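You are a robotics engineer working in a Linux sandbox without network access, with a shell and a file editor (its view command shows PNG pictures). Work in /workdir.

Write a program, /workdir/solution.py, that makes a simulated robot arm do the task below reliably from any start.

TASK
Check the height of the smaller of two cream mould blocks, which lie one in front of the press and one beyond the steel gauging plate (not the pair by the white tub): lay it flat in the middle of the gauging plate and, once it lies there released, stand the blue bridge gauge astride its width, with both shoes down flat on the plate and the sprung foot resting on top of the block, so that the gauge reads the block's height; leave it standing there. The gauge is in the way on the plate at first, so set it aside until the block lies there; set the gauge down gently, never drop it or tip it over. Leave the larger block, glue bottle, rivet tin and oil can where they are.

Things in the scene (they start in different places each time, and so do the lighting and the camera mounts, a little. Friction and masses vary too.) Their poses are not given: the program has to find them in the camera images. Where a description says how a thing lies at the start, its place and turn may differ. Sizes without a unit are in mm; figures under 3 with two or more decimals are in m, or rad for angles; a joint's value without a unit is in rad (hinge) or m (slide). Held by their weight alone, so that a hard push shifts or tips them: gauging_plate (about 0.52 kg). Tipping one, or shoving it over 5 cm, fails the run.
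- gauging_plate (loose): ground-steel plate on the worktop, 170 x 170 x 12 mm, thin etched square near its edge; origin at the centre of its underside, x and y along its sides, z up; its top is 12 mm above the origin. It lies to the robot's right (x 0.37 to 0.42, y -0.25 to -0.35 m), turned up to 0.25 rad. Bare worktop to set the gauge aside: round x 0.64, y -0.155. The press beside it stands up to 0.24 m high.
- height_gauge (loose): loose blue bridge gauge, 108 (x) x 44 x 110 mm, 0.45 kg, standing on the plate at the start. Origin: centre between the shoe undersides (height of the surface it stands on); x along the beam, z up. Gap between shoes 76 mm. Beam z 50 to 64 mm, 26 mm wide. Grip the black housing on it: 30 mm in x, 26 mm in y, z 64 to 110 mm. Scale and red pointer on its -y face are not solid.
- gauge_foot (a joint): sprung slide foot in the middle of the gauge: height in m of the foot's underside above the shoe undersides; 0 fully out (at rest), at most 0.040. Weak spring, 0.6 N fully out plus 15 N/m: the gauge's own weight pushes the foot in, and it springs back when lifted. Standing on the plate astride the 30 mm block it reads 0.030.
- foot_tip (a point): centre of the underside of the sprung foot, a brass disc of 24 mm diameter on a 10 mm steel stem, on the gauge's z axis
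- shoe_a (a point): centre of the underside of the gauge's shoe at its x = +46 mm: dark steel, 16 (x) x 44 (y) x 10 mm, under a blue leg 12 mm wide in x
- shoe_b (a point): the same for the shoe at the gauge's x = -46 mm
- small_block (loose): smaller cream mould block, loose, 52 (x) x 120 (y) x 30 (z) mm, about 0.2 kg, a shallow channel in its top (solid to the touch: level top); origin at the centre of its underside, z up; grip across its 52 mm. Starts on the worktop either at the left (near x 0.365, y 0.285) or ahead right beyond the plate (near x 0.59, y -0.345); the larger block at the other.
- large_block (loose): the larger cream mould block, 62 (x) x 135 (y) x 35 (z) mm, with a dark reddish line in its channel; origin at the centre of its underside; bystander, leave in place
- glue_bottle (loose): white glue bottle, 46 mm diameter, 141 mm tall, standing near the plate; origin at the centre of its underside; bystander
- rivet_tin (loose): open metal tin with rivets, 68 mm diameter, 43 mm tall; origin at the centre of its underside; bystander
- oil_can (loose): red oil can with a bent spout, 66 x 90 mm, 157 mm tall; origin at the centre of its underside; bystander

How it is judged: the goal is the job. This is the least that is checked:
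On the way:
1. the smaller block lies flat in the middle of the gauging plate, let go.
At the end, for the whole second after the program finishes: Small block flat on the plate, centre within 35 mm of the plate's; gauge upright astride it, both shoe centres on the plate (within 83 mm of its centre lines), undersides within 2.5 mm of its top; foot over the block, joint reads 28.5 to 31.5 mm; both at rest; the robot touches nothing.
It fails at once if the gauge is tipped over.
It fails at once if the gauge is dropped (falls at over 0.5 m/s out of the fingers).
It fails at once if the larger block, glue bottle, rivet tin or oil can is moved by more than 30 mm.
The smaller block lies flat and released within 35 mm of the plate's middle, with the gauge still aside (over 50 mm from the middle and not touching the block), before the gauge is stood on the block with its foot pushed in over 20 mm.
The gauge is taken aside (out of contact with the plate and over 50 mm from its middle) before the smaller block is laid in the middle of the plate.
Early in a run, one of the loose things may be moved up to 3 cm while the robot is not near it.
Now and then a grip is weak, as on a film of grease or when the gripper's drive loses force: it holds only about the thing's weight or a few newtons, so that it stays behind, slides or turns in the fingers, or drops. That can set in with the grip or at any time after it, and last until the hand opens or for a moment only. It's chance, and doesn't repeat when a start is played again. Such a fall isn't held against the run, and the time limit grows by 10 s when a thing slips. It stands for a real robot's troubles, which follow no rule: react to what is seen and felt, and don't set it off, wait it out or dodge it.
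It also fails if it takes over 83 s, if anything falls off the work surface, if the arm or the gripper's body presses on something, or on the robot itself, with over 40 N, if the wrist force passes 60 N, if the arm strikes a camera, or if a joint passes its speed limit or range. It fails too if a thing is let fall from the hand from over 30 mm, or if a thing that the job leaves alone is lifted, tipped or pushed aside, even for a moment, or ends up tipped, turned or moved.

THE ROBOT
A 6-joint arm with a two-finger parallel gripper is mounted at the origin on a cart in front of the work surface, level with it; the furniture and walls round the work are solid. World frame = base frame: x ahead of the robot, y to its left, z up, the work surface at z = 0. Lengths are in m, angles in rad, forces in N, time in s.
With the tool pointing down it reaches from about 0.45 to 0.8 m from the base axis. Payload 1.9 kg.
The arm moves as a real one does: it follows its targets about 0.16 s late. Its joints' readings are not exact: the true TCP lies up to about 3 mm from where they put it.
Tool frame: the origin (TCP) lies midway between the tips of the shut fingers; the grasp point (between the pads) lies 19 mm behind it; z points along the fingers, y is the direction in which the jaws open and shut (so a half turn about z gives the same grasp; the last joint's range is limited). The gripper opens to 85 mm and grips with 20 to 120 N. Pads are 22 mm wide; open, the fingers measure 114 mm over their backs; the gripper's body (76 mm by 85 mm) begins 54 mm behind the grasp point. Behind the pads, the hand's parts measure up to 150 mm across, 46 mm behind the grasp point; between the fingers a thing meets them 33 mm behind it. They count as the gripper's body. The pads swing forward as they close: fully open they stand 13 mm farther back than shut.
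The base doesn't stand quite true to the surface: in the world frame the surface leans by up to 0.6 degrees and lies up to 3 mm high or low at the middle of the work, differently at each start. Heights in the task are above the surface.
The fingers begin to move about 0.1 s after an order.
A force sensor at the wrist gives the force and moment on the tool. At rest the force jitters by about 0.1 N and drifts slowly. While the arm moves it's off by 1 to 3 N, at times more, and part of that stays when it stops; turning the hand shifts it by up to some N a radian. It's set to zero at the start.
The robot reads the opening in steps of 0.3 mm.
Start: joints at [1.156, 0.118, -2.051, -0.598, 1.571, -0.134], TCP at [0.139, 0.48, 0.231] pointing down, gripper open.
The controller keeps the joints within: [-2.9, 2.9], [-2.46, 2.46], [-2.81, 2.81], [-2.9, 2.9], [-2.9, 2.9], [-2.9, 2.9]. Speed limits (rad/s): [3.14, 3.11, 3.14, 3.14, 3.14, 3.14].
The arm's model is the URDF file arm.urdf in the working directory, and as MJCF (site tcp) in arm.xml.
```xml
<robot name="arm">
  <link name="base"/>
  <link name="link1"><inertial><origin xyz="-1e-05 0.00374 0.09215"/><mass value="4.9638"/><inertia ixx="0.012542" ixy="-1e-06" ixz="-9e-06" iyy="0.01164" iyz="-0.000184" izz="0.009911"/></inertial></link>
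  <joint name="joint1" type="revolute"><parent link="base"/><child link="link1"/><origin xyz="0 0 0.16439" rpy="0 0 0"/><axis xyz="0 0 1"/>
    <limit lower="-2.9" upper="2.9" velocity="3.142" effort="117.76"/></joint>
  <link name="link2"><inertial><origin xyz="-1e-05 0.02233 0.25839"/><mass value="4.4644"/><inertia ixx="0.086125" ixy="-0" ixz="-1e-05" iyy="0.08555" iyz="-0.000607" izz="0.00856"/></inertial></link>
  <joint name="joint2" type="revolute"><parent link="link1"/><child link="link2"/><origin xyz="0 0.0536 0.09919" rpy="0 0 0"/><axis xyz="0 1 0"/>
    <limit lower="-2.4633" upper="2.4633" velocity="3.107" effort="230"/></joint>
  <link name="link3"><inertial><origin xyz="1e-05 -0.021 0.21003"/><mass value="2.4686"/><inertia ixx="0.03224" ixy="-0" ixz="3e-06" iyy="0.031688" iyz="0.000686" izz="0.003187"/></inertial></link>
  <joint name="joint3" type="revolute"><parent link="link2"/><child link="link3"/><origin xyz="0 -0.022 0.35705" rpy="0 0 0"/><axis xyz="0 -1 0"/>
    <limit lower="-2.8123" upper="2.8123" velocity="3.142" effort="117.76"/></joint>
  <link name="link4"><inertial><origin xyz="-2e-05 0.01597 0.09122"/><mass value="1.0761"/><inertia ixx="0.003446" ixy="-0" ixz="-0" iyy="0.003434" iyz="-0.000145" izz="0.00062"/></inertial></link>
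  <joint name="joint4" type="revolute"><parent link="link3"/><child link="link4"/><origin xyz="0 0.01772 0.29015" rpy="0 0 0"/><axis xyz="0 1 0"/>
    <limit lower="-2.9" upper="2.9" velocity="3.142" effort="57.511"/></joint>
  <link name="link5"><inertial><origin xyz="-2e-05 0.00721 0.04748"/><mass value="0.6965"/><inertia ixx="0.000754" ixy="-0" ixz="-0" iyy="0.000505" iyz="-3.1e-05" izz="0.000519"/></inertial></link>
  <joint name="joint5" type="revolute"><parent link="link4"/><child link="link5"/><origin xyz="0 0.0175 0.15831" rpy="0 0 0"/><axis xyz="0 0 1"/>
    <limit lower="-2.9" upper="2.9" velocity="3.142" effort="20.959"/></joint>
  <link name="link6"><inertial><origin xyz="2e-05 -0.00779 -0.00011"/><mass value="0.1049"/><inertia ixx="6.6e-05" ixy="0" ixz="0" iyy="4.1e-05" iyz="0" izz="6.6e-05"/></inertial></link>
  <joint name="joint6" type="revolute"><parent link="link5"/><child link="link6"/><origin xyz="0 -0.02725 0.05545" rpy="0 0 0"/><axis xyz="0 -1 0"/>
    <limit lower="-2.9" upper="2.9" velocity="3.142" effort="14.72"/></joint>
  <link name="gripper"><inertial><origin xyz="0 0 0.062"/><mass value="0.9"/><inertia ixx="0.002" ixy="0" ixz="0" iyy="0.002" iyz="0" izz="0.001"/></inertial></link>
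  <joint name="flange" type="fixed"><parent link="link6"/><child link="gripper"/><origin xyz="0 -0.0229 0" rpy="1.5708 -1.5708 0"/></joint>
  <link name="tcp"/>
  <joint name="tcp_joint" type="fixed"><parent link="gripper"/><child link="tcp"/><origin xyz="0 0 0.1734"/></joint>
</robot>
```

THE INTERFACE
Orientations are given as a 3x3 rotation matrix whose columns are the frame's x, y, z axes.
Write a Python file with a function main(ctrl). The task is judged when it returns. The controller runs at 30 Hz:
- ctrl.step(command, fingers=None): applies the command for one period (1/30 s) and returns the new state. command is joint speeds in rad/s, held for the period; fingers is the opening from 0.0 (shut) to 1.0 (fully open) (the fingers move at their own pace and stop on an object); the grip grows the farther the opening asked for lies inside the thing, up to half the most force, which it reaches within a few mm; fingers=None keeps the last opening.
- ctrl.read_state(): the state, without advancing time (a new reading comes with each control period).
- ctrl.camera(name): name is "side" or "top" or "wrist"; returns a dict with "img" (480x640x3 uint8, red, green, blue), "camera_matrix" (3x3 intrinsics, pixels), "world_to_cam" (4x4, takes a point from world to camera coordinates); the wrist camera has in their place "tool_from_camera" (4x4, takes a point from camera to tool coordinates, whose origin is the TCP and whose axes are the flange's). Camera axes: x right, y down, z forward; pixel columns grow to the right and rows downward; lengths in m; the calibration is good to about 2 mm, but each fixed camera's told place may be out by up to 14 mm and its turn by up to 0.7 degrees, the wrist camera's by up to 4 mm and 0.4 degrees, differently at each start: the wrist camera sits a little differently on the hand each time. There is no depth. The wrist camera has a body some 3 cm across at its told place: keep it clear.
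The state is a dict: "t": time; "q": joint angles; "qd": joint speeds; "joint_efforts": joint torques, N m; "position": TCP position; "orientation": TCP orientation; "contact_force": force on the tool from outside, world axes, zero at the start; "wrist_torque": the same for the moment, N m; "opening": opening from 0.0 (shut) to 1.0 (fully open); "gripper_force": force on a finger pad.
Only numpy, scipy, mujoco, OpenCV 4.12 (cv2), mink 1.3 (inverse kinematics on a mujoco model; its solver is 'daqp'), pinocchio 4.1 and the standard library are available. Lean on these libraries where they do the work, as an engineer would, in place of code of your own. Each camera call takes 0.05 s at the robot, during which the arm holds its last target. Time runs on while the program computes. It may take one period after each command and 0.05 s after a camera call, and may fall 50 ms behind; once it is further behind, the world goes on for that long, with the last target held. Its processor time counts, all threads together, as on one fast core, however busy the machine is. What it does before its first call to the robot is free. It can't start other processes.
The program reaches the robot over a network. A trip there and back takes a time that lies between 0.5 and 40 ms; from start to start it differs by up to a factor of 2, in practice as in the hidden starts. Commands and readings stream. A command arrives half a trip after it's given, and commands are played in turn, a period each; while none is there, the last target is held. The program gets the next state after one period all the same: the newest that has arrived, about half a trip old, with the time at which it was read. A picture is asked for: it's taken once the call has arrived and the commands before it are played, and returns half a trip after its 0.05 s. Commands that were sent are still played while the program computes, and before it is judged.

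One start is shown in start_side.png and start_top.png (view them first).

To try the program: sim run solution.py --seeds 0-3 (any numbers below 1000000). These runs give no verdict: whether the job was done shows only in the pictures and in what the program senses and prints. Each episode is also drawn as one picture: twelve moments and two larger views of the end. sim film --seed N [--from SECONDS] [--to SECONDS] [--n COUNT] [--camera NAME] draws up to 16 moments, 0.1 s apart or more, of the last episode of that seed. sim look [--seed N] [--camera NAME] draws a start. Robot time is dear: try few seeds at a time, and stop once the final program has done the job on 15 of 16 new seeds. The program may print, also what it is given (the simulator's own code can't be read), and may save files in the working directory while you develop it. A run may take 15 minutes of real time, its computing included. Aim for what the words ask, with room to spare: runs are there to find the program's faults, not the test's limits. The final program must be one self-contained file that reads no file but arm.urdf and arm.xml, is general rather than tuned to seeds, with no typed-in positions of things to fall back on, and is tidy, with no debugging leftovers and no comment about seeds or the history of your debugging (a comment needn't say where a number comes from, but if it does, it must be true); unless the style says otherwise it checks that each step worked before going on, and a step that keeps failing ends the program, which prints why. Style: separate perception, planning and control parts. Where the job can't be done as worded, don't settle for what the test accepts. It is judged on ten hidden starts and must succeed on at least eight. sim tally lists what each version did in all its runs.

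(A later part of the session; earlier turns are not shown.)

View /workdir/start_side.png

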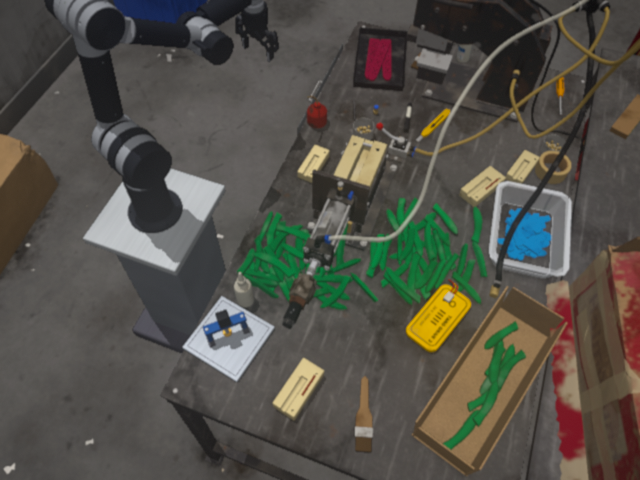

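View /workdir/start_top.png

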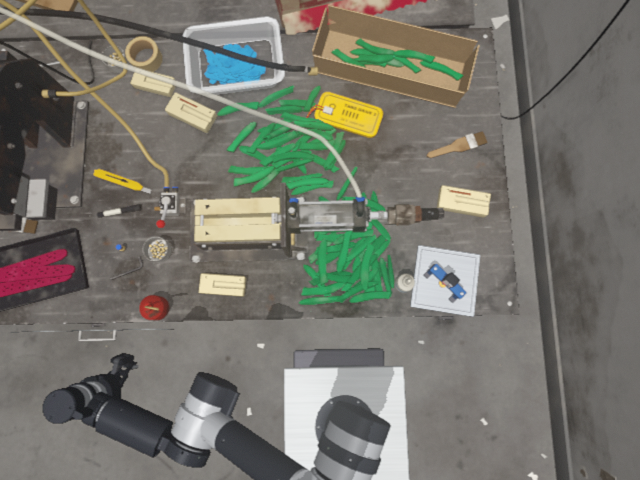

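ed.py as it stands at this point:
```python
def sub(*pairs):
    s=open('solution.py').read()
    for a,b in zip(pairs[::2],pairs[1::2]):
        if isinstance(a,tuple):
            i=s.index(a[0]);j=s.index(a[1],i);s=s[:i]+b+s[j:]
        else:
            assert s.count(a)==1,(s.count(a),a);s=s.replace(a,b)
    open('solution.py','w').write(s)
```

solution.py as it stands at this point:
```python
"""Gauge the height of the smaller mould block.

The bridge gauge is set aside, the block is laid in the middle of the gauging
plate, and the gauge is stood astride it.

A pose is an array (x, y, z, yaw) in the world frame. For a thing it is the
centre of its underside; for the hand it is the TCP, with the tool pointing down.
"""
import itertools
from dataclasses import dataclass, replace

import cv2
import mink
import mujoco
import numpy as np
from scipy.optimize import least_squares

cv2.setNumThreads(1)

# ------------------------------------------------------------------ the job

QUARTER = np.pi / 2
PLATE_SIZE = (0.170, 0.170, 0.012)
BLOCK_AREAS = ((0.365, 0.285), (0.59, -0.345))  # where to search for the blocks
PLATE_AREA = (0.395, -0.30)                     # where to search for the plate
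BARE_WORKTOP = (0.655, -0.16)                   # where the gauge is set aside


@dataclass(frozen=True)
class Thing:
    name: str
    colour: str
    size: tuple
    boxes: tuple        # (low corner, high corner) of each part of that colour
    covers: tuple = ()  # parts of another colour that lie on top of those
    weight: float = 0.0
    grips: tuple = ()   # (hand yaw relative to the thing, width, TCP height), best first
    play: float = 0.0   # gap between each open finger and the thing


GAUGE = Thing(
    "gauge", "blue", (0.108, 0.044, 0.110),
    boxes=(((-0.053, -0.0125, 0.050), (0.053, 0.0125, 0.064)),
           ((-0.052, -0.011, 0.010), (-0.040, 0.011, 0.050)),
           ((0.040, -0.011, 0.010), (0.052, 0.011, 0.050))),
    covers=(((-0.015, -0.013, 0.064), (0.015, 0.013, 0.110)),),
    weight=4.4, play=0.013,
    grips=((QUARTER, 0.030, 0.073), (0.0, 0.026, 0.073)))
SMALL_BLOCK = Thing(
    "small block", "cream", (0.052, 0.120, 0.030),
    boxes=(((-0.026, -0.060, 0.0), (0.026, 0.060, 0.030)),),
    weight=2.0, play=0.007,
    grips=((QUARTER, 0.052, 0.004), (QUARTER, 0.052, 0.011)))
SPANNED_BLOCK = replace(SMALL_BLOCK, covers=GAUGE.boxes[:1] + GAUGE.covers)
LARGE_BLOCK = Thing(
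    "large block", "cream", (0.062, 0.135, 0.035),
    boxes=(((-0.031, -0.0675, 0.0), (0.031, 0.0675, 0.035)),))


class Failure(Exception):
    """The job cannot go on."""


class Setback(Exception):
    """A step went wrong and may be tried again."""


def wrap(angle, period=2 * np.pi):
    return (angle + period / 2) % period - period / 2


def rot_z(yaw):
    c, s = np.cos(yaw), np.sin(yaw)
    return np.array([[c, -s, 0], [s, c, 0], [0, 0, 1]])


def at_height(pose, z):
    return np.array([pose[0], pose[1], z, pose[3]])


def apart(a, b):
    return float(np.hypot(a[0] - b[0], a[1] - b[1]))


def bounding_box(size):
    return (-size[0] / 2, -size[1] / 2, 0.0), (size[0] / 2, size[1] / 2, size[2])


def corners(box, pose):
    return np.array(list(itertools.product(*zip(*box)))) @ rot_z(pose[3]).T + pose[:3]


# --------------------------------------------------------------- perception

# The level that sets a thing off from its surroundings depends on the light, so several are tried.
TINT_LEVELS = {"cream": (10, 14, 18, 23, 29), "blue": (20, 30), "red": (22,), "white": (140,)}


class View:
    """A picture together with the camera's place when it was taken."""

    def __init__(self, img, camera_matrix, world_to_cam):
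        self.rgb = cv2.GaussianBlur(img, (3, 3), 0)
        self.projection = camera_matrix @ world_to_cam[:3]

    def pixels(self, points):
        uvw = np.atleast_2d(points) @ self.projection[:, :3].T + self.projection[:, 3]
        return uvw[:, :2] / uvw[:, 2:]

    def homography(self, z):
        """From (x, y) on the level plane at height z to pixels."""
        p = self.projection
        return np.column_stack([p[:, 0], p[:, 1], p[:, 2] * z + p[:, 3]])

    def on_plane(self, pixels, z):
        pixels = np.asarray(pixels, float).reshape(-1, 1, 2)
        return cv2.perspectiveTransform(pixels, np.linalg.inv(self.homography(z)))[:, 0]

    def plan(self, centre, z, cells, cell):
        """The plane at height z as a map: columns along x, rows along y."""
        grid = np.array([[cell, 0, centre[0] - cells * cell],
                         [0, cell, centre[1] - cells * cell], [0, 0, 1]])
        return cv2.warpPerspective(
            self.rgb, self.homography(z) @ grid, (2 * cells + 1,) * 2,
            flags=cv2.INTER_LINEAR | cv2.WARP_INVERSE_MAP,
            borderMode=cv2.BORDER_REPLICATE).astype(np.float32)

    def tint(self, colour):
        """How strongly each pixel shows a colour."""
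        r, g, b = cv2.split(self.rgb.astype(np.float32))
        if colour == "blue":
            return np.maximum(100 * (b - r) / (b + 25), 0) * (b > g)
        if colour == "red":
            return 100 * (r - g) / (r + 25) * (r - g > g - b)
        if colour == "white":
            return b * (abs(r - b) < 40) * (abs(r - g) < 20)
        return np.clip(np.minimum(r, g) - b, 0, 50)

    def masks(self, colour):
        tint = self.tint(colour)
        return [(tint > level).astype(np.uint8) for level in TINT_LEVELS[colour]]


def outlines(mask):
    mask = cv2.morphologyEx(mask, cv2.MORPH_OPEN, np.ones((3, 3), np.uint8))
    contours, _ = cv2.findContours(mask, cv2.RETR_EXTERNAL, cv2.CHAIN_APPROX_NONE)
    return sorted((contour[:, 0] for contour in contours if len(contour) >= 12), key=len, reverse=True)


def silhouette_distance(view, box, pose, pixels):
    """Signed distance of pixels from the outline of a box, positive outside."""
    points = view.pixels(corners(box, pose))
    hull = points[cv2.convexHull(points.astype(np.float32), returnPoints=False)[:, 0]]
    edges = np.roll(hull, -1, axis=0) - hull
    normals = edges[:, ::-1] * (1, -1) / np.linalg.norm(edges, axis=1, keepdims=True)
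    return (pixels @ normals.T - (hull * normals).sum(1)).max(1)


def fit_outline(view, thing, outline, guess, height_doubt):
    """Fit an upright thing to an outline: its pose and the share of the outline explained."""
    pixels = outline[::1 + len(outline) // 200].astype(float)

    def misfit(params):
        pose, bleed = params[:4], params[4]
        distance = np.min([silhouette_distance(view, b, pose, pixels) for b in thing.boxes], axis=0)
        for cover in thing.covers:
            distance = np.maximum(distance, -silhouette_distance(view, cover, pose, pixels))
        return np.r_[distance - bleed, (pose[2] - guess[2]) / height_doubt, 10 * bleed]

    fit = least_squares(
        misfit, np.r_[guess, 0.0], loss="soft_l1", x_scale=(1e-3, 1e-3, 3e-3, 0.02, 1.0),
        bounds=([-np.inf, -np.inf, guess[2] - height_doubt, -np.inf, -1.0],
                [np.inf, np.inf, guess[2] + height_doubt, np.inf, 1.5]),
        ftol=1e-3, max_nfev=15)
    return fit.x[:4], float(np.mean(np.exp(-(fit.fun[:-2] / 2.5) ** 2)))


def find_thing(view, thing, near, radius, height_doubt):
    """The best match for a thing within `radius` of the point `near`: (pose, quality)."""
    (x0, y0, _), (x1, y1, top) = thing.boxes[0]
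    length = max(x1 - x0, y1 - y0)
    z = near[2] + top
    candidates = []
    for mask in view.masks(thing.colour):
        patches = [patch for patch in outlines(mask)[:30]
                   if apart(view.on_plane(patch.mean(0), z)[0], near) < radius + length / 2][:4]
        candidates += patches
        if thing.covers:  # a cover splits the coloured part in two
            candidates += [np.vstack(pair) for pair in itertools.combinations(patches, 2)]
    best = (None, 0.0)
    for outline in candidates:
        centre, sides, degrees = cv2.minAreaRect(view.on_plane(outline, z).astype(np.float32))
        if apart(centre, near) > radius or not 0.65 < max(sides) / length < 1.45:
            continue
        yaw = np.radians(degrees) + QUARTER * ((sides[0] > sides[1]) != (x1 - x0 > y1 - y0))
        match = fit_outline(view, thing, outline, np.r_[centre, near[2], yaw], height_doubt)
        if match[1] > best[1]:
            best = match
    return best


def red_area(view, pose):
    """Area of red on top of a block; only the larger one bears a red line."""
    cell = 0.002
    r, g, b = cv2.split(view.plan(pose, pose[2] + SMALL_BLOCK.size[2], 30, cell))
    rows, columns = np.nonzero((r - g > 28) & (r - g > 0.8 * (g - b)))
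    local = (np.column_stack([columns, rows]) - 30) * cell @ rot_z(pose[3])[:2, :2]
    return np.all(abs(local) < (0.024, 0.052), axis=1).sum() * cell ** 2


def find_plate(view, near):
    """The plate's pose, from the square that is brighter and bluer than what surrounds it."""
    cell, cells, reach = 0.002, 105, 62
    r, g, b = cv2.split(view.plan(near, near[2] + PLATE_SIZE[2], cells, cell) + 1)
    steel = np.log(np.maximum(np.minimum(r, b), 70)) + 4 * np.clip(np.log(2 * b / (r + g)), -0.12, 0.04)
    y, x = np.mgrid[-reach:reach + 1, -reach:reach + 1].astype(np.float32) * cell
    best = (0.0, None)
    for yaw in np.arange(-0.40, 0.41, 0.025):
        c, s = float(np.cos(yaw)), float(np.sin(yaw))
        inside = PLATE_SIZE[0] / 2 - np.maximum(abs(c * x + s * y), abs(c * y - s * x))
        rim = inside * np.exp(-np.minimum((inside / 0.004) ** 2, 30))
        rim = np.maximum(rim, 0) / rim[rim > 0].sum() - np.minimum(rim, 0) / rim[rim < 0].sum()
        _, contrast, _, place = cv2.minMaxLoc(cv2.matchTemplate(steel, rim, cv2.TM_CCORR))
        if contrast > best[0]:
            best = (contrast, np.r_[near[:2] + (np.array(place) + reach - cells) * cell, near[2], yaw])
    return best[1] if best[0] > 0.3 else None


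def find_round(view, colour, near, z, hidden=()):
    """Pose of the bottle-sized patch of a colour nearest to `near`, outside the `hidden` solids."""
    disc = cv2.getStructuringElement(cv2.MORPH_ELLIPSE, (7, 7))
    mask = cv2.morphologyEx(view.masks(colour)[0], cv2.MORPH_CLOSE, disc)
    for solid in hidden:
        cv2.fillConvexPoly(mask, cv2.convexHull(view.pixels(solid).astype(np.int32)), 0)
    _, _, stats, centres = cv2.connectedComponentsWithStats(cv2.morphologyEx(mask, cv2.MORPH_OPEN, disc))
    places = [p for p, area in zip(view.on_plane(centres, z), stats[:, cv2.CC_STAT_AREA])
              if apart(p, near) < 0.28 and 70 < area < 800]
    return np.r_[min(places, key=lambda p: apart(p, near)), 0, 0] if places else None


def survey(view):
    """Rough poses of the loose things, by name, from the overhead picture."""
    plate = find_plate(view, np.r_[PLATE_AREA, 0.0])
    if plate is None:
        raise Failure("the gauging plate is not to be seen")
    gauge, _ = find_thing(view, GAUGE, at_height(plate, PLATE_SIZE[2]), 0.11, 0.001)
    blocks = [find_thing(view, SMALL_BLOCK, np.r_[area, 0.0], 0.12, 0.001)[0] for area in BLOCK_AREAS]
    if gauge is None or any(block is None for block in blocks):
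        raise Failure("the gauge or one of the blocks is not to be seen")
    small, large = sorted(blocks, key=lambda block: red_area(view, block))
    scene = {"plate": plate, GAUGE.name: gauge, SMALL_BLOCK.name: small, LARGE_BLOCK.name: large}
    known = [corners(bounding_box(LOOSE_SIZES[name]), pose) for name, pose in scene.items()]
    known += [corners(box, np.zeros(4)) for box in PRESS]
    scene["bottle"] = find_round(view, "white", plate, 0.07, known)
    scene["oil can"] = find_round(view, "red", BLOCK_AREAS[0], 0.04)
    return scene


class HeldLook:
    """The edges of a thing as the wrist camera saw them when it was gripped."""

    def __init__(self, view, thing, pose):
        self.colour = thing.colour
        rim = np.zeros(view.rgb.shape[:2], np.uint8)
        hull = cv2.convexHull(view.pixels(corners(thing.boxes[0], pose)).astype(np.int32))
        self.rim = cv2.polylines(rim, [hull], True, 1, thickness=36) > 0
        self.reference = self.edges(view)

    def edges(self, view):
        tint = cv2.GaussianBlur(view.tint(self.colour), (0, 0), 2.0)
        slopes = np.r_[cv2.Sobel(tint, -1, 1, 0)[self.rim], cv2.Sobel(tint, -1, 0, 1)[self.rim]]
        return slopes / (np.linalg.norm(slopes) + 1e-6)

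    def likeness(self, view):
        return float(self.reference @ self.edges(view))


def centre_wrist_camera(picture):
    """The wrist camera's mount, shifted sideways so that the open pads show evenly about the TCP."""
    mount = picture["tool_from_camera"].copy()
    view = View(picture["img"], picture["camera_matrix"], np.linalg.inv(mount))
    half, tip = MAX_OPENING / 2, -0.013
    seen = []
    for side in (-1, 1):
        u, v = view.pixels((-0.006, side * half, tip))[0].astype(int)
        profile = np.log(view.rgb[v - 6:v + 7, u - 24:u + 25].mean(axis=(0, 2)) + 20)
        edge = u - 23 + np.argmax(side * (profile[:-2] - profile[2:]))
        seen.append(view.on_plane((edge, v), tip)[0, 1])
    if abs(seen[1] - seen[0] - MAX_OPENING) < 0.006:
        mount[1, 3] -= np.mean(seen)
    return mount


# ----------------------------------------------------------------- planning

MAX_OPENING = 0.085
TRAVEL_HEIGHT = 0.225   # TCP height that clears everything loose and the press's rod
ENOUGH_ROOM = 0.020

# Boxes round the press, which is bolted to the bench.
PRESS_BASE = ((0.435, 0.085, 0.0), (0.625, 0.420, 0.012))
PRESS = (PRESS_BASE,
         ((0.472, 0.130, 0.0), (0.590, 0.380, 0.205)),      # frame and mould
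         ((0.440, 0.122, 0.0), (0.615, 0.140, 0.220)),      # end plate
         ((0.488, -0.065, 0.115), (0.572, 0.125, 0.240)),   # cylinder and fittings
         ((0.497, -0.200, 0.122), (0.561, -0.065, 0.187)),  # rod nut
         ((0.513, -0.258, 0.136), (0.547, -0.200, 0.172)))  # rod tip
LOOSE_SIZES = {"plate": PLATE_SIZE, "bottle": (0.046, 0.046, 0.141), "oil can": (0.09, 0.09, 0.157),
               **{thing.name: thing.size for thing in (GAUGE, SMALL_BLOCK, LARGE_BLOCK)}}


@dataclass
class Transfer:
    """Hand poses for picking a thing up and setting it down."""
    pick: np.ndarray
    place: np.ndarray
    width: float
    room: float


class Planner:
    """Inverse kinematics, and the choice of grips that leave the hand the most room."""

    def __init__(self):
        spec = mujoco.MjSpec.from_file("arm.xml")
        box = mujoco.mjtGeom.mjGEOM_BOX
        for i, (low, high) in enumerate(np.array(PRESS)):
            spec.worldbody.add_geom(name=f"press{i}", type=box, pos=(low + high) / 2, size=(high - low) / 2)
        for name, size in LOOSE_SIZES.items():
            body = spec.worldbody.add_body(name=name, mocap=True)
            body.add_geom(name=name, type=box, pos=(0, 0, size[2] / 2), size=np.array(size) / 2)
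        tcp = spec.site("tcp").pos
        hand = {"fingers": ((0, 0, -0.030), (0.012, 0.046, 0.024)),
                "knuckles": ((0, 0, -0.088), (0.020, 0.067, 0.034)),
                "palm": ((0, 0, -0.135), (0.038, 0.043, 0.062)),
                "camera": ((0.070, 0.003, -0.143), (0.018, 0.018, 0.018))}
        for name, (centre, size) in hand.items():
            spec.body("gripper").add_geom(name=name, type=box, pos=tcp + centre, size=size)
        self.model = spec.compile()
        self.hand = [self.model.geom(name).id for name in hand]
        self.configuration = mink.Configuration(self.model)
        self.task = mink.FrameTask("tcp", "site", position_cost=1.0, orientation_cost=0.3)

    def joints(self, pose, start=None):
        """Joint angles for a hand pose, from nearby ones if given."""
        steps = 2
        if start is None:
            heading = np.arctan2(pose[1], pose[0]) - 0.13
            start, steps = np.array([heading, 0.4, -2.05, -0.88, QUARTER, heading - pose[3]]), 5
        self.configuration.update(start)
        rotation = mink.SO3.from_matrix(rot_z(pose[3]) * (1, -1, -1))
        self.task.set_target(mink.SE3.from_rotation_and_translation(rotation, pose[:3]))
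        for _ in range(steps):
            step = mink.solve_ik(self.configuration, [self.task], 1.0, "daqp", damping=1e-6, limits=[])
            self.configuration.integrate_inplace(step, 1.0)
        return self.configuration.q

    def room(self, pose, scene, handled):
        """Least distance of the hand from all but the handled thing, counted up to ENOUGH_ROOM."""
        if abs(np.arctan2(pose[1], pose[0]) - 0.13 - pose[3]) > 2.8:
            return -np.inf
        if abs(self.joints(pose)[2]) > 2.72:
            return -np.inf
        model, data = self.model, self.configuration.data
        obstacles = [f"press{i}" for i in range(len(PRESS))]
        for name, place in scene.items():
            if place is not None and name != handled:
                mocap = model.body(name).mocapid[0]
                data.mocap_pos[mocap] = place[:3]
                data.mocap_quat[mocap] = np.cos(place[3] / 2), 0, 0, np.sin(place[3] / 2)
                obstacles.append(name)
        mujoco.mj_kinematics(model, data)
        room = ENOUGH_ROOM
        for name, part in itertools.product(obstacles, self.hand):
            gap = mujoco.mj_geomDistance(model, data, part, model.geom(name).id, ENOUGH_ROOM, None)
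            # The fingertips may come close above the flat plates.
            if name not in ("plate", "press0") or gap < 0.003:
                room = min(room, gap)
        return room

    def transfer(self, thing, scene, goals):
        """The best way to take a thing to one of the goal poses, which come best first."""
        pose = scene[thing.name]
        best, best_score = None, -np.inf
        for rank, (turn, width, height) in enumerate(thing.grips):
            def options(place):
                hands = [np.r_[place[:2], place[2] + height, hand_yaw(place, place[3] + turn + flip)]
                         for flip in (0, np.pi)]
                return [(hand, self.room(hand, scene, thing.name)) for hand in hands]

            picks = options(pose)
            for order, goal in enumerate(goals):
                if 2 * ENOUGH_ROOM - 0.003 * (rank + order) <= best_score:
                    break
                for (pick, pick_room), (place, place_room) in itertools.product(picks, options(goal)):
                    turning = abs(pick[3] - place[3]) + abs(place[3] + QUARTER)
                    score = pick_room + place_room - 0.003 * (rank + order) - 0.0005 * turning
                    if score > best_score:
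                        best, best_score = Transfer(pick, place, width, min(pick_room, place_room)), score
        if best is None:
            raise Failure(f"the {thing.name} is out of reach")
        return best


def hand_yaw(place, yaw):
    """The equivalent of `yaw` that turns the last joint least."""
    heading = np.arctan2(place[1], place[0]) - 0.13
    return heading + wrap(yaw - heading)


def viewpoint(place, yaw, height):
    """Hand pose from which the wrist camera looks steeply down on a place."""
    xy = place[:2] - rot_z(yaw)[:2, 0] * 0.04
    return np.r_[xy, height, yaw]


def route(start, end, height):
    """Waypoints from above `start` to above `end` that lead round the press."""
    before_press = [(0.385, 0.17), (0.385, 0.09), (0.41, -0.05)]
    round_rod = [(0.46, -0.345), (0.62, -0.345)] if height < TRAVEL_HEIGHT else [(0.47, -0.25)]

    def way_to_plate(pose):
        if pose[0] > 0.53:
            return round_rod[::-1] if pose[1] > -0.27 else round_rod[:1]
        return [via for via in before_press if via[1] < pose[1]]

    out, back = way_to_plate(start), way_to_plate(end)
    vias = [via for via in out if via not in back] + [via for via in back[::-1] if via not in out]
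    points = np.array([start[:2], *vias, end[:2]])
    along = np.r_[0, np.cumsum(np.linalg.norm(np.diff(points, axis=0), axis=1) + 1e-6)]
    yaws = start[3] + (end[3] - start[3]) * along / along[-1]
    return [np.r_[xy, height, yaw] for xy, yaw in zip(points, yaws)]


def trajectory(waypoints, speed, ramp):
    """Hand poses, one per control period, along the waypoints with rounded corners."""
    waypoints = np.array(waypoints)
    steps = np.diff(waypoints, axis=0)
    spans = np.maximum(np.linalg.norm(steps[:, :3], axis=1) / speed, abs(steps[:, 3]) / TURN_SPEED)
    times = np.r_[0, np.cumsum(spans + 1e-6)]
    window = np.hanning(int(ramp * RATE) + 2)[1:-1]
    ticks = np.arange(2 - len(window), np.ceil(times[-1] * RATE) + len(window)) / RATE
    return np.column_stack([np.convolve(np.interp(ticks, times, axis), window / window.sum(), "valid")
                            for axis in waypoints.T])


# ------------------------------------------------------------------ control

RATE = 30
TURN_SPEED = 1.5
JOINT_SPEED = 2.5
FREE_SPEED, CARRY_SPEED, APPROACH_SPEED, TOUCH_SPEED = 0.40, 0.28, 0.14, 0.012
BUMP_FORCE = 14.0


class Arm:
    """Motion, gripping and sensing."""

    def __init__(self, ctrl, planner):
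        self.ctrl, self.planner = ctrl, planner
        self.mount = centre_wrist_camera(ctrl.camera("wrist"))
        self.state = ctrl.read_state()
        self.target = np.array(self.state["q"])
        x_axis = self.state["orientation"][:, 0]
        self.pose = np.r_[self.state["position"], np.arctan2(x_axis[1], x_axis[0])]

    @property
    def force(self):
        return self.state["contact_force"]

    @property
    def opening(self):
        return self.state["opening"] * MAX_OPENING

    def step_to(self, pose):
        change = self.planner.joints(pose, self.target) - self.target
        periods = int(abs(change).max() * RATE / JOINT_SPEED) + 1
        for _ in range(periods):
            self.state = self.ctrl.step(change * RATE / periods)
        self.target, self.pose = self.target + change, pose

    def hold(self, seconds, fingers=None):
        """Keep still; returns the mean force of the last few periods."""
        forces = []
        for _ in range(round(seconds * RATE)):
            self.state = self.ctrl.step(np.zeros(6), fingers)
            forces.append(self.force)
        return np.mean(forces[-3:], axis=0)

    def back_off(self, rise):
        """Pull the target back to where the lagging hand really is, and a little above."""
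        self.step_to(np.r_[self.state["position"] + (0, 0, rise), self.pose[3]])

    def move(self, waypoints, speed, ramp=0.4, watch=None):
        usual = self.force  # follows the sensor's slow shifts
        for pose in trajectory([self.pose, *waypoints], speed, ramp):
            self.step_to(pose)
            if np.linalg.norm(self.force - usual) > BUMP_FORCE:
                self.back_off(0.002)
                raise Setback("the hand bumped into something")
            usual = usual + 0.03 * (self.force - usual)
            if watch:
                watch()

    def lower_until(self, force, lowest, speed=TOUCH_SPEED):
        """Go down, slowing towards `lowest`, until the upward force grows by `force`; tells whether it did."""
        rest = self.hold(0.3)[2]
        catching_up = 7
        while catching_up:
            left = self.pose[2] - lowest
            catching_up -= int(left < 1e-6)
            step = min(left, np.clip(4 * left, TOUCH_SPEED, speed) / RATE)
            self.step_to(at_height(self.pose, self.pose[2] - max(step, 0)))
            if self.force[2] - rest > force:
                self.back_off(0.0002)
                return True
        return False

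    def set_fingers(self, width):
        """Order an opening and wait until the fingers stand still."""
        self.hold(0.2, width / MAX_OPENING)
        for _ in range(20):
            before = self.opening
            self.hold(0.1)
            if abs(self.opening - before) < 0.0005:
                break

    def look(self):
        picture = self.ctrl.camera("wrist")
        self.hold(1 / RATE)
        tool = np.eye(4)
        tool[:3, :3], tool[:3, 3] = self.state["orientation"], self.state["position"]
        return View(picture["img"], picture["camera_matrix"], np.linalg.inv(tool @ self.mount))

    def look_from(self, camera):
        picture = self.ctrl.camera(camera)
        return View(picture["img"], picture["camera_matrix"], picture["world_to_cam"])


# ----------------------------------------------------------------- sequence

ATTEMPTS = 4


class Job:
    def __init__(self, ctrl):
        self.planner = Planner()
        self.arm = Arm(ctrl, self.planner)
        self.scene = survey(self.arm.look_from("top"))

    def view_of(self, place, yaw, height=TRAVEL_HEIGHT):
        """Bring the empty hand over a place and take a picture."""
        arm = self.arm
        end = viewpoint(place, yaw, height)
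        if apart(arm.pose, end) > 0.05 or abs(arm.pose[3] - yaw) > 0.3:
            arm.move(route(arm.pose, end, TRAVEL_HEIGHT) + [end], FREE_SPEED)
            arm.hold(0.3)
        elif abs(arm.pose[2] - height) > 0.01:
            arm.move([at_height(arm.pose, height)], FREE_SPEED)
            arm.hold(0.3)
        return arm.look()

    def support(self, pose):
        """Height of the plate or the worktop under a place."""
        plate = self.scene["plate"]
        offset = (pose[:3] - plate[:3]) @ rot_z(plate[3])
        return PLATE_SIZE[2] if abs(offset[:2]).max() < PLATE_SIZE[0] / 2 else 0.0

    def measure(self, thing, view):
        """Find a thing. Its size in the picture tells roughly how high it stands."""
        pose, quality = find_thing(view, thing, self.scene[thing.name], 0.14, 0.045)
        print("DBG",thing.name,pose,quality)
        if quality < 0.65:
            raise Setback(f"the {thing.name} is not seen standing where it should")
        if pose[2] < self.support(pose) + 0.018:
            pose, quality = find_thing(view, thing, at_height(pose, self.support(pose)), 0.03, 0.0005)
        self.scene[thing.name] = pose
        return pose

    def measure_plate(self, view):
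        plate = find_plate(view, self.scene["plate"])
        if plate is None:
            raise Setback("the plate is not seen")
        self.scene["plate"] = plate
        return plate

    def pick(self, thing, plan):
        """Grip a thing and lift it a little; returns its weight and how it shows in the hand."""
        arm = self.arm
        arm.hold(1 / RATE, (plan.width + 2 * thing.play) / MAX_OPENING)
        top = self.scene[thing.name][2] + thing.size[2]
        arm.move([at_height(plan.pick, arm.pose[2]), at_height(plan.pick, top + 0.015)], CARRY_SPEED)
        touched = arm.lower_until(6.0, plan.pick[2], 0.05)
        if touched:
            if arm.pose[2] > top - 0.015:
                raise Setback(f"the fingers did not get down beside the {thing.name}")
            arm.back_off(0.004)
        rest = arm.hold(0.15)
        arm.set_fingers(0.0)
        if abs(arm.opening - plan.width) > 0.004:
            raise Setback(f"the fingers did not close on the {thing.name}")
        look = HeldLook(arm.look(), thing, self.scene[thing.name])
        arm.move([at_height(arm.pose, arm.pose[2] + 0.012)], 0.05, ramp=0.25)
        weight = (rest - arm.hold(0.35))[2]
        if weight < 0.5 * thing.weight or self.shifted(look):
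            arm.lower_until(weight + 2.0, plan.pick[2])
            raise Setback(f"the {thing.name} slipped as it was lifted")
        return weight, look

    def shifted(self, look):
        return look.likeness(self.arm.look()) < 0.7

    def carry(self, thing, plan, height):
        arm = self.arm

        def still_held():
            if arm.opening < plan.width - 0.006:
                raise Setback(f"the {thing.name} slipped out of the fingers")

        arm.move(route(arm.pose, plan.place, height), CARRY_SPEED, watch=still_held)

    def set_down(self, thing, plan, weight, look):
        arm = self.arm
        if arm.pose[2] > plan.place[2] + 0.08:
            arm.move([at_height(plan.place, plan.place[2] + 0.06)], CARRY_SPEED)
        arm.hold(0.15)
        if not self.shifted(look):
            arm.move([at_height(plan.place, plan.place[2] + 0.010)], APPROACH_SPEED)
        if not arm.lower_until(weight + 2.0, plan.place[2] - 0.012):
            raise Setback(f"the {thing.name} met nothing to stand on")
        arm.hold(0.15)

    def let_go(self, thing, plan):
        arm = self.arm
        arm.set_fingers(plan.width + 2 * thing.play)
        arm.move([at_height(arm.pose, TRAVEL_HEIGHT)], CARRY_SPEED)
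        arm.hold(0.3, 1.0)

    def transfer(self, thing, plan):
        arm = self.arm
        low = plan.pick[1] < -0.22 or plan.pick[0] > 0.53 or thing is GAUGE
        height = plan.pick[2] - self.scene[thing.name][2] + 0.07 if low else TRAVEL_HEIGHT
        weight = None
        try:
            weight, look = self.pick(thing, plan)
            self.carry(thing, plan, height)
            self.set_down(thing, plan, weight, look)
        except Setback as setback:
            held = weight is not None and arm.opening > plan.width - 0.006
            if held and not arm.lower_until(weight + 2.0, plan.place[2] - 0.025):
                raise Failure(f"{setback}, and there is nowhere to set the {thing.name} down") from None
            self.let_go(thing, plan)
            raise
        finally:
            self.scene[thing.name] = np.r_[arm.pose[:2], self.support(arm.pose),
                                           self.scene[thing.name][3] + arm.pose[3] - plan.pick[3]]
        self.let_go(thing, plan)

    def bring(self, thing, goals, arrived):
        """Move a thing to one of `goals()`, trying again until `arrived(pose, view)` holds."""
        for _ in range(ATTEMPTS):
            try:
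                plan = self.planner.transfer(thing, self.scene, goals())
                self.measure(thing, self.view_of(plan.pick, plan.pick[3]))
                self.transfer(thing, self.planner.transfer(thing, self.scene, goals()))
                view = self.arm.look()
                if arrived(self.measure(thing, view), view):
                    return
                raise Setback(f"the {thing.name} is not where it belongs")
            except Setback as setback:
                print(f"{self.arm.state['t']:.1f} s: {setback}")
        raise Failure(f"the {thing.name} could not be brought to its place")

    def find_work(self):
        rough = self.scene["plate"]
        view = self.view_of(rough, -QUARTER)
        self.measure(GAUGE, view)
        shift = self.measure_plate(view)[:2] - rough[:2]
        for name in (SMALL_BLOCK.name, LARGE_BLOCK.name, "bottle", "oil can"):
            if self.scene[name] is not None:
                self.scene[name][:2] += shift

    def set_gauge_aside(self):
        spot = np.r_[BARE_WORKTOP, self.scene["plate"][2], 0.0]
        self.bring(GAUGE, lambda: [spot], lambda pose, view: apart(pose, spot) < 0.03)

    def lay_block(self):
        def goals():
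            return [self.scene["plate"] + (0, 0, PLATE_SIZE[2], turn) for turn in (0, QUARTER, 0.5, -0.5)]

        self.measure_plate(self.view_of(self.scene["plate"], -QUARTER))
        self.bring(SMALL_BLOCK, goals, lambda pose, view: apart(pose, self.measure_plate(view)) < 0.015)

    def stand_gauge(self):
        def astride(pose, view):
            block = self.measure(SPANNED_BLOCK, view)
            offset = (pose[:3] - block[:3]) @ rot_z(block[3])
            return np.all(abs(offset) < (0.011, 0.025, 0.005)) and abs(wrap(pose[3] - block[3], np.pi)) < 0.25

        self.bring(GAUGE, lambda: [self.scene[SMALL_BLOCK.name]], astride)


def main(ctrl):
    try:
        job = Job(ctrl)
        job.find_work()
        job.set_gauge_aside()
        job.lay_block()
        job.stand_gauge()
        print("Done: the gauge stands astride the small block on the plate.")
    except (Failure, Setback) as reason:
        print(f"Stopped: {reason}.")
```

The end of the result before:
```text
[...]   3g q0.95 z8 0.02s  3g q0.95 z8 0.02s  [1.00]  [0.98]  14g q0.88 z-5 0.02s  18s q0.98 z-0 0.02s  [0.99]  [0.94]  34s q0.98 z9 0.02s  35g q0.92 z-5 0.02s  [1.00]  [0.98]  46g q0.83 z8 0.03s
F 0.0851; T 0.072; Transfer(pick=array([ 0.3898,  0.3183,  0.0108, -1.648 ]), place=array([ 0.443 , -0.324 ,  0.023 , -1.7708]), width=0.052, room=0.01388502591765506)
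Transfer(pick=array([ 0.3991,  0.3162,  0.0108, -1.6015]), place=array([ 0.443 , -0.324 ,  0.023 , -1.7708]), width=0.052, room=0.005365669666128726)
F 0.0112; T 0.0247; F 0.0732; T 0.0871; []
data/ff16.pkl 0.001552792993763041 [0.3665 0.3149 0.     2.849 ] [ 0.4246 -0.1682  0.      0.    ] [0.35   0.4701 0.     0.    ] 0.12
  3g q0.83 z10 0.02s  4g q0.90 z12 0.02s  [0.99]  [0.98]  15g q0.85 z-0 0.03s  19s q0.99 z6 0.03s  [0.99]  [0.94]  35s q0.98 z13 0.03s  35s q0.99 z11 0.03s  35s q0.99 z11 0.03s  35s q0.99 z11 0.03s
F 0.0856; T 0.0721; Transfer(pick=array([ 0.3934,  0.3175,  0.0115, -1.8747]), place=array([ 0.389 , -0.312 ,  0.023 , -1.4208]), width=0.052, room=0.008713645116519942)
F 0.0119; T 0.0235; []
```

```bash
cd /workdir; python - <<'E'
from ed import sub
sub('    weight: float = 0.0\n','    red_line: bool = False\n    weight: float = 0.0\n',
'(0.031, 0.0675, 0.035)),))','(0.031, 0.0675, 0.035)),), red_line=True)',
'''        if match[1] > best[1]:
''','''        if match[1] > best[1] and (thing is GAUGE or has_red_line(view, match[0]) == thing.red_line):
''',
'''def red_area(view, pose):
    """Area of red on top of a block; only the larger one bears a red line."""''','''def has_red_line(view, pose):
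    """Whether a block bears the red line that marks the larger one."""''',
'.sum() * cell ** 2','.sum() * cell ** 2 > 80e-6',
('    blocks = [find_thing','    scene = {'),'''    if gauge is None:
        raise Failure("the gauge is not to be seen")
    layouts = [[find_thing(view, block, np.r_[area, 0.0], 0.14, 0.001)
                for block, area in zip((SMALL_BLOCK, LARGE_BLOCK), areas)]
               for areas in itertools.permutations(BLOCK_AREAS)]
    (small, _), (large, _) = max(layouts, key=lambda found: found[0][1] + found[1][1])
    if small is None:
        raise Failure("the small block is not to be seen")
''',
'for name, pose in scene.items()]','for name, pose in scene.items() if pose is not None]',
'(thing is GAUGE or has_red_line','(thing.covers or has_red_line',
('    def transfer(self, thing, scene, goals)','def hand_yaw'),'''    def hand_poses(self, thing, pose, grip, scene, nudges=(0.0,)):
        """Hand poses for a grip, each with its room. A nudge puts the thing off centre between the open jaws."""
        turn, _, height = grip
        options = []
        for flip, nudge in itertools.product((0, np.pi), nudges):
            yaw = hand_yaw(pose, pose[3] + turn + flip)
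            hand = np.r_[pose[:3] + rot_z(yaw) @ (0, nudge, height), yaw]
            options.append((hand, self.room(hand, scene, thing.name) - 0.5 * abs(nudge)))
        return options

    def transfer(self, thing, scene, goals):
        """The best way to take a thing to one of the goal poses, which come best first."""
        best, best_score = None, -np.inf
        for rank, grip in enumerate(thing.grips):
            picks = self.hand_poses(thing, scene[thing.name], grip, scene, (0.0, -0.003, 0.003))
            for order, goal in enumerate(goals):
                places = self.hand_poses(thing, goal, grip, scene)
                for (pick, pick_room), (place, place_room) in itertools.product(picks, places):
                    turning = abs(pick[3] - place[3]) + abs(place[3] - USUAL_YAW)
                    score = pick_room + place_room - 0.003 * (rank + order) - 0.001 * turning
                    if score > best_score:
                        best, best_score = Transfer(pick, place, grip[1], min(pick_room, place_room)), score
        if best is None:
            raise Failure(f"the {thing.name} is out of reach")
        return best


def heading(place):
    """Roughly the first joint's angle with the hand over a place."""
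    return np.arctan2(place[1], place[0]) - 0.13


def beyond_rod(place):
    return place[0] > 0.53


''',
('    heading = np.arctan2(place[1]','def viewpoint'),'''    return heading(place) + wrap(yaw - heading(place))


''',
('            heading = np.arctan2(pose[1]','        self.configuration.update'),'''            start, steps = np.array([heading(pose), 0.4, -2.05, -0.88, QUARTER, heading(pose) - pose[3]]), 5
''',
('        if abs(np.arctan2(pose[1]','            return -np.inf\n        model'),'''        if abs(heading(pose) - pose[3]) > 2.8 or abs(self.joints(pose)[2]) > 2.72:
''',
'if pose[0] > 0.53:','if beyond_rod(pose):',
'[(0.385, 0.17), (0.385, 0.09), (0.41, -0.05)]','[(0.375, 0.17), (0.375, 0.09), (0.41, -0.02)]',
'ENOUGH_ROOM = 0.020\n','''CARRY_LIFT = 0.07       # lift that takes a thing over a block, round the tip of the rod
USUAL_YAW = -QUARTER    # keeps the wrist camera on the side away from the press and the bottle
ENOUGH_ROOM = 0.020
''',
'def trajectory(','''def carry_height(thing, pose, plan):
    """TCP height for carrying: low, unless the way leads over the bottle."""
    if thing is GAUGE or beyond_rod(pose) or pose[1] < -0.22:
        return plan.pick[2] - pose[2] + CARRY_LIFT
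    return TRAVEL_HEIGHT


def trajectory(''',
('ATTEMPTS = 4','def main'),'''ATTEMPTS = 4
GOOD_MATCH = 0.62


class Job:
    def __init__(self, ctrl):
        self.planner = Planner()
        self.arm = Arm(ctrl, self.planner)
        self.scene = survey(self.arm.look_from("top"))

    def view_of(self, place, yaw, height=TRAVEL_HEIGHT):
        """Bring the empty hand over a place and take a picture."""
        arm = self.arm
        end = viewpoint(place, yaw, height)
        if np.linalg.norm(arm.pose[:3] - end[:3]) > 0.05 or abs(arm.pose[3] - yaw) > 0.3:
            arm.move(route(arm.pose, end, height), FREE_SPEED)
            arm.hold(0.3)
        return arm.look()

    def support(self, place):
        """Height of the plate or the worktop under a place."""
        plate = self.scene["plate"]
        offset = (place[:3] - plate[:3]) @ rot_z(plate[3])
        return PLATE_SIZE[2] if abs(offset[:2]).max() < PLATE_SIZE[0] / 2 else 0.0

    def measure(self, thing, view, radius=0.14):
        """Update a thing's pose from a wrist picture; tells whether it was seen upright."""
        pose, quality = find_thing(view, thing, self.scene[thing.name], radius, 0.045)
        if quality < GOOD_MATCH:
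            return False
        # Apparent size gives only a rough height: use it only if the thing has landed on top of another.
        if pose[2] < self.support(pose) + 0.015:
            pose, quality = find_thing(view, thing, at_height(pose, self.support(pose)), 0.03, 0.0005)
        if quality < GOOD_MATCH / 2:
            return False
        print("DBG", thing.name, pose, round(quality, 2))
        self.scene[thing.name] = pose
        return True

    def measure_plate(self, view):
        plate = find_plate(view, self.scene["plate"])
        if plate is None:
            plate = find_plate(self.view_of(self.scene["plate"], USUAL_YAW, 0.30), self.scene["plate"])
        if plate is None:
            raise Failure("the wrist camera does not find the plate")
        self.scene["plate"] = plate
        return plate

    def locate(self, thing, yaw):
        """Measure a thing from above, searching for it if it is not where it was expected."""
        view = self.view_of(self.scene[thing.name], yaw)
        if self.measure(thing, view):
            return view
        pose, quality = max((find_thing(self.arm.look_from(camera), thing, self.scene[thing.name], 0.3, 0.001)
                             for camera in ("top", "side")), key=lambda match: match[1])
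        if quality > GOOD_MATCH:
            self.scene[thing.name] = pose
        for height, turn in ((0.32, 0.0), (0.26, -1.2)):
            place = self.scene[thing.name]
            view = self.view_of(place, heading(place) + turn, height)
            if self.measure(thing, view, 0.25):
                return view
        raise Failure(f"the {thing.name} is lost or has tipped over")

    def plan(self, thing, goals):
        """Plan a transfer from a look at the thing with the hand already turned to grip it."""
        plan = self.planner.transfer(thing, self.scene, goals)
        for _ in range(2):
            expected = plan.pick
            self.locate(thing, expected[3])
            plan = self.planner.transfer(thing, self.scene, goals)
            if apart(plan.pick, expected) < 0.05 and abs(wrap(plan.pick[3] - self.arm.pose[3], np.pi)) < 0.3:
                break
        if plan.room < -0.012:
            raise Failure(f"there is no room for the hand at the {thing.name}")
        return plan

    def pick(self, thing, plan):
        """Grip a thing and lift it a little; returns its weight and how it looks in the hand."""
        arm = self.arm
        top = self.scene[thing.name][2] + thing.size[2]
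        arm.hold(1 / RATE, (plan.width + 2 * thing.play) / MAX_OPENING)
        arm.move([at_height(plan.pick, arm.pose[2]), at_height(plan.pick, top + 0.012)],
                 CARRY_SPEED if plan.room > 0.003 else WARY_SPEED)
        if arm.lower_until(5.0, plan.pick[2], WARY_SPEED):
            if arm.pose[2] > top - 0.015:
                raise Setback(f"the fingers did not get down beside the {thing.name}")
            arm.back_off(0.004)
        rest = arm.hold(0.1)
        arm.set_fingers(0.0)
        if abs(arm.opening - plan.width) > 0.004:
            raise Setback(f"the fingers did not close on the {thing.name}")
        look = HeldLook(arm.look(), thing, self.scene[thing.name])
        gripped_at = arm.pose[2]
        arm.move([at_height(arm.pose, gripped_at + 0.012)], WARY_SPEED, ramp=0.25)
        weight = (rest - arm.hold(0.3))[2]
        if weight < 0.5 * thing.weight or self.shifted(look):
            arm.lower_until(max(weight, 0) + 2.0, gripped_at)
            raise Setback(f"the {thing.name} slipped as it was lifted")
        return weight, look

    def shifted(self, look):
        return look.likeness(self.arm.look()) < 0.7

    def holding(self, plan):
        return self.arm.opening > plan.width - 0.006

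    def carry(self, thing, plan):
        def still_held():
            if not self.holding(plan):
                raise Setback(f"the {thing.name} slipped out of the fingers")

        height = carry_height(thing, self.scene[thing.name], plan)
        above = at_height(plan.place, min(height, plan.place[2] + CARRY_LIFT))
        self.arm.move(route(self.arm.pose, plan.place, height) + [above], CARRY_SPEED, watch=still_held)
        self.arm.hold(0.15)
        still_held()

    def set_down(self, thing, plan, weight, look):
        """Lower until the weight is off the hand; by touch all the way if the thing has moved in it."""
        arm = self.arm
        if not self.shifted(look):
            arm.move([at_height(plan.place, plan.place[2] + 0.011)], APPROACH_SPEED)
        if not self.holding(plan) or not arm.lower_until(weight + 2.0, plan.place[2] - 0.012):
            raise Setback(f"the {thing.name} was not felt to land")
        arm.hold(0.15)

    def let_go(self, thing, plan):
        """Open, note where that leaves the thing, and draw back upwards."""
        arm = self.arm
        yaw = self.scene[thing.name][3] + arm.pose[3] - plan.pick[3]
        self.scene[thing.name] = np.r_[arm.state["position"][:2], self.support(arm.pose), yaw]
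        arm.set_fingers(plan.width + 2 * thing.play)
        arm.move([at_height(arm.pose, TRAVEL_HEIGHT)], CARRY_SPEED)
        arm.hold(0.3, 1.0)

    def transfer(self, thing, plan):
        weight = None
        try:
            weight, look = self.pick(thing, plan)
            self.carry(thing, plan)
            self.set_down(thing, plan, weight, look)
        except Setback as setback:
            aloft = weight is not None and self.holding(plan)
            if aloft and not self.arm.lower_until(0.6 * weight, plan.place[2] - 0.02) \\
                    and self.arm.pose[2] > plan.place[2]:
                raise Failure(f"{setback}, and the {thing.name} cannot be set down") from None
            self.let_go(thing, plan)
            raise
        self.let_go(thing, plan)

    def bring(self, thing, goals, arrived):
        """Move a thing to one of `goals()`, trying again until `arrived(view)` holds."""
        for _ in range(ATTEMPTS):
            try:
                self.transfer(thing, self.plan(thing, goals()))
                if arrived(self.locate(thing, self.arm.pose[3])):
                    return
                raise Setback(f"the {thing.name} is not where it belongs")
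            except Setback as setback:
                print(f"At {self.arm.state['t']:.1f} s {setback}.")
        raise Failure(f"the {thing.name} could not be brought to its place in {ATTEMPTS} tries")

    def find_work(self):
        """Look closely at the plate, and correct the overhead camera's offset by it."""
        rough = self.scene["plate"]
        shift = self.measure_plate(self.view_of(rough, USUAL_YAW))[:2] - rough[:2]
        for name, pose in self.scene.items():
            if pose is not None and name != "plate":
                pose[:2] += shift

    def set_gauge_aside(self):
        spot = np.r_[BARE_WORKTOP, 0.0, 0.0]
        self.bring(GAUGE, lambda: [spot], lambda view: apart(self.scene[GAUGE.name], spot) < 0.03)

    def lay_block(self):
        def goals():
            return [self.scene["plate"] + (0, 0, PLATE_SIZE[2], turn) for turn in (0, QUARTER, 0.5, -0.5)]

        def centred(view):
            return apart(self.scene[SMALL_BLOCK.name], self.measure_plate(view)) < 0.015

        self.measure_plate(self.view_of(self.scene["plate"], USUAL_YAW))
        self.bring(SMALL_BLOCK, goals, centred)

    def stand_gauge(self):
        def astride(view):
            self.measure(SPANNED_BLOCK, view)
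            gauge, block = self.scene[GAUGE.name], self.scene[SMALL_BLOCK.name]
            offset = (gauge[:3] - block[:3]) @ rot_z(block[3])
            return np.all(abs(offset) < (0.011, 0.025, 0.005)) and abs(wrap(gauge[3] - block[3], np.pi)) < 0.25

        self.bring(GAUGE, lambda: [self.scene[SMALL_BLOCK.name]], astride)


''',
'''        except Setback as setback:
            aloft = weight is not None and self.holding(plan)
            if aloft and not self.arm.lower_until(0.6 * weight, plan.place[2] - 0.02) \\
                    and self.arm.pose[2] > plan.place[2]:
                raise Failure(f"{setback}, and the {thing.name} cannot be set down") from None
''','''        except Setback:
            if weight is not None and self.holding(plan):
                self.arm.lower_until(weight + 2.0, plan.place[2] - PLATE_SIZE[2])
''',
'FREE_SPEED, CARRY_SPEED, APPROACH_SPEED, TOUCH_SPEED = 0.40, 0.28, 0.14, 0.012','FREE_SPEED, CARRY_SPEED, APPROACH_SPEED, WARY_SPEED, TOUCH_SPEED = 0.40, 0.28, 0.12, 0.05, 0.012')
E
sed -i "s/(Job, 'measure'), //" wrap.txt
cat solution.py wrap.txt > dev.py; sim run dev.py --seeds 7-14 | grep -v drawn
```

```text
seed 7: ran (18.12 s, 0.17 s of it while the program computed)
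  peaks (forces smoothed over 0.04 s; joint_speed as a share of its limit): {'wrist_N': 10.03, 'joint_speed': 0.34}
  printed:
    DBG gauge [ 0.3826 -0.3119  0.0115  2.8702] 0.84
    DBG gauge [ 0.6563 -0.1593 -0.0005  0.0042] 0.84
    DBG small block [ 0.5702 -0.2708 -0.      0.1307] 0.97
    Stopped: there is no room for the hand at the small block.
    log 9beb
seed 8: ran (42.31 s, 0.53 s of it while the program computed)
  peaks (forces smoothed over 0.04 s; joint_speed as a share of its limit): {'wrist_N': 9.62, 'joint_speed': 0.5}
  printed:
    DBG gauge [ 0.4194 -0.3496  0.0115  2.0192] 0.88
    DBG gauge [ 0.6555 -0.161  -0.0005  0.0012] 0.83
    DBG small block [ 0.6061 -0.269   0.0002  0.2914] 0.98
    DBG small block [ 0.4073 -0.3648  0.0116  3.0321] 0.98
    DBG gauge [ 0.6556 -0.1608 -0.0005  0.0018] 0.9
    DBG gauge [ 0.4075 -0.3655  0.0115  3.0325] 0.81
    DBG small block [ 0.4073 -0.3653  0.0115  3.0331] 0.88
    Done: the gauge stands astride the small block on the plate.
    log 65b2
seed 9: ran (45.67 s, 0.41 s of it while the program computed)
  peaks (forces smoothed over 0.04 s; joint_speed as a share of its limit): {'wrist_N': 10.67, 'joint_speed': 0.37}
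  printed:
    DBG gauge [ 0.3958 -0.3003  0.0116  0.3903] 0.89
    DBG gauge [ 0.6558 -0.16   -0.0005 -0.0014] 0.85
    DBG small block [ 0.3764  0.4262 -0.0005  0.5675] 0.97
    DBG small block [ 0.3835 -0.3128  0.0115  0.0264] 0.98
    DBG gauge [ 0.6557 -0.16   -0.0005  3.1388] 0.91
    DBG gauge [ 0.3838 -0.313   0.0115  0.0288] 0.7
    DBG small block [ 0.3836 -0.3132  0.0115  0.0244] 0.95
    Done: the gauge stands astride the small block on the plate.
    log 1075
seed 10: ran (1.56 s, 0.15 s of it while the program computed)
  peaks (forces smoothed over 0.04 s; joint_speed as a share of its limit): {'wrist_N': 0.02, 'joint_speed': 0.0}
  printed:
    Stopped: the small block is not to be seen.
    log 827c
seed 11: ran (44.73 s, 0.52 s of it while the program computed)
  peaks (forces smoothed over 0.04 s; joint_speed as a share of its limit): {'wrist_N': 19.61, 'joint_speed': 0.5}
  printed:
    DBG gauge [ 0.4738 -0.2913  0.0115  1.4466] 0.83
    DBG gauge [ 0.6554 -0.1595 -0.0005  0.0006] 0.84
    DBG small block [ 0.3467  0.2957 -0.0005  2.6031] 0.98
    At 28.1 s the small block slipped as it was lifted.
    DBG small block [ 0.3462  0.2962 -0.0005  2.6028] 0.97
    At 39.5 s the hand bumped into something.
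    Stopped: the small block is lost or has tipped over.
    log f1bf
seed 12: ran (43.83 s, 0.38 s of it while the program computed)
  peaks (forces smoothed over 0.04 s; joint_speed as a share of its limit): {'wrist_N': 15.01, 'joint_speed': 0.41}
  printed:
    DBG gauge [ 0.4237 -0.31    0.0116  3.1316] 0.83
    DBG gauge [ 0.6561 -0.1589  0.     -0.0002] 0.84
    DBG small block [ 0.3368  0.3367 -0.0001  2.6711] 0.98
    DBG small block [ 0.4401 -0.3314  0.0118  0.1746] 0.99
    DBG gauge [ 0.6561 -0.1596  0.0004  3.1426] 0.91
    DBG gauge [ 0.4417 -0.3315  0.0119  0.1739] 0.79
    DBG small block [ 0.4401 -0.3317  0.0119  0.1745] 0.91
    Done: the gauge stands astride the small block on the plate.
    log aa89
seed 13: ran (53.16 s, 0.36 s of it while the program computed)
  peaks (forces smoothed over 0.04 s; joint_speed as a share of its limit): {'wrist_N': 11.12, 'joint_speed': 0.54}
  printed:
    DBG gauge [ 0.4019 -0.386   0.0115  2.6345] 0.89
    DBG gauge [ 0.6554 -0.1602 -0.0005  0.0012] 0.86
    DBG small block [0.3304 0.2268 0.0003 0.1781] 0.98
    At 26.8 s the small block slipped as it was lifted.
    DBG small block [0.3298 0.2267 0.0005 0.1789] 0.98
    DBG small block [ 0.4073 -0.3652  0.0115  2.8914] 0.98
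    DBG gauge [ 0.6556 -0.1602 -0.0005 -0.    ] 0.9
    DBG gauge [ 0.4077 -0.3656  0.0115  2.8902] 0.83
    DBG small block [ 0.4073 -0.3656  0.0115  2.8908] 0.95
    Done: the gauge stands astride the small block on the plate.
    log bb7b
seed 14: ran (47.43 s, 0.35 s of it while the program computed)
  peaks (forces smoothed over 0.04 s; joint_speed as a share of its limit): {'wrist_N': 11.93, 'joint_speed': 0.57}
  printed:
    DBG gauge [ 0.4436 -0.3606  0.0115  1.2874] 0.91
    DBG gauge [ 0.6568 -0.159  -0.0002  0.0011] 0.86
    DBG small block [ 0.3782  0.2247 -0.0005  0.6604] 0.94
    DBG small block [ 0.4313 -0.3619  0.0117  2.9941] 0.96
    DBG gauge [ 0.6567 -0.1587 -0.0002  0.0013] 0.93
    DBG gauge [ 0.433  -0.3633  0.0119  2.9939] 0.8
    Done: the gauge stands astride the small block on the plate.
    log b3f7
8 run
```

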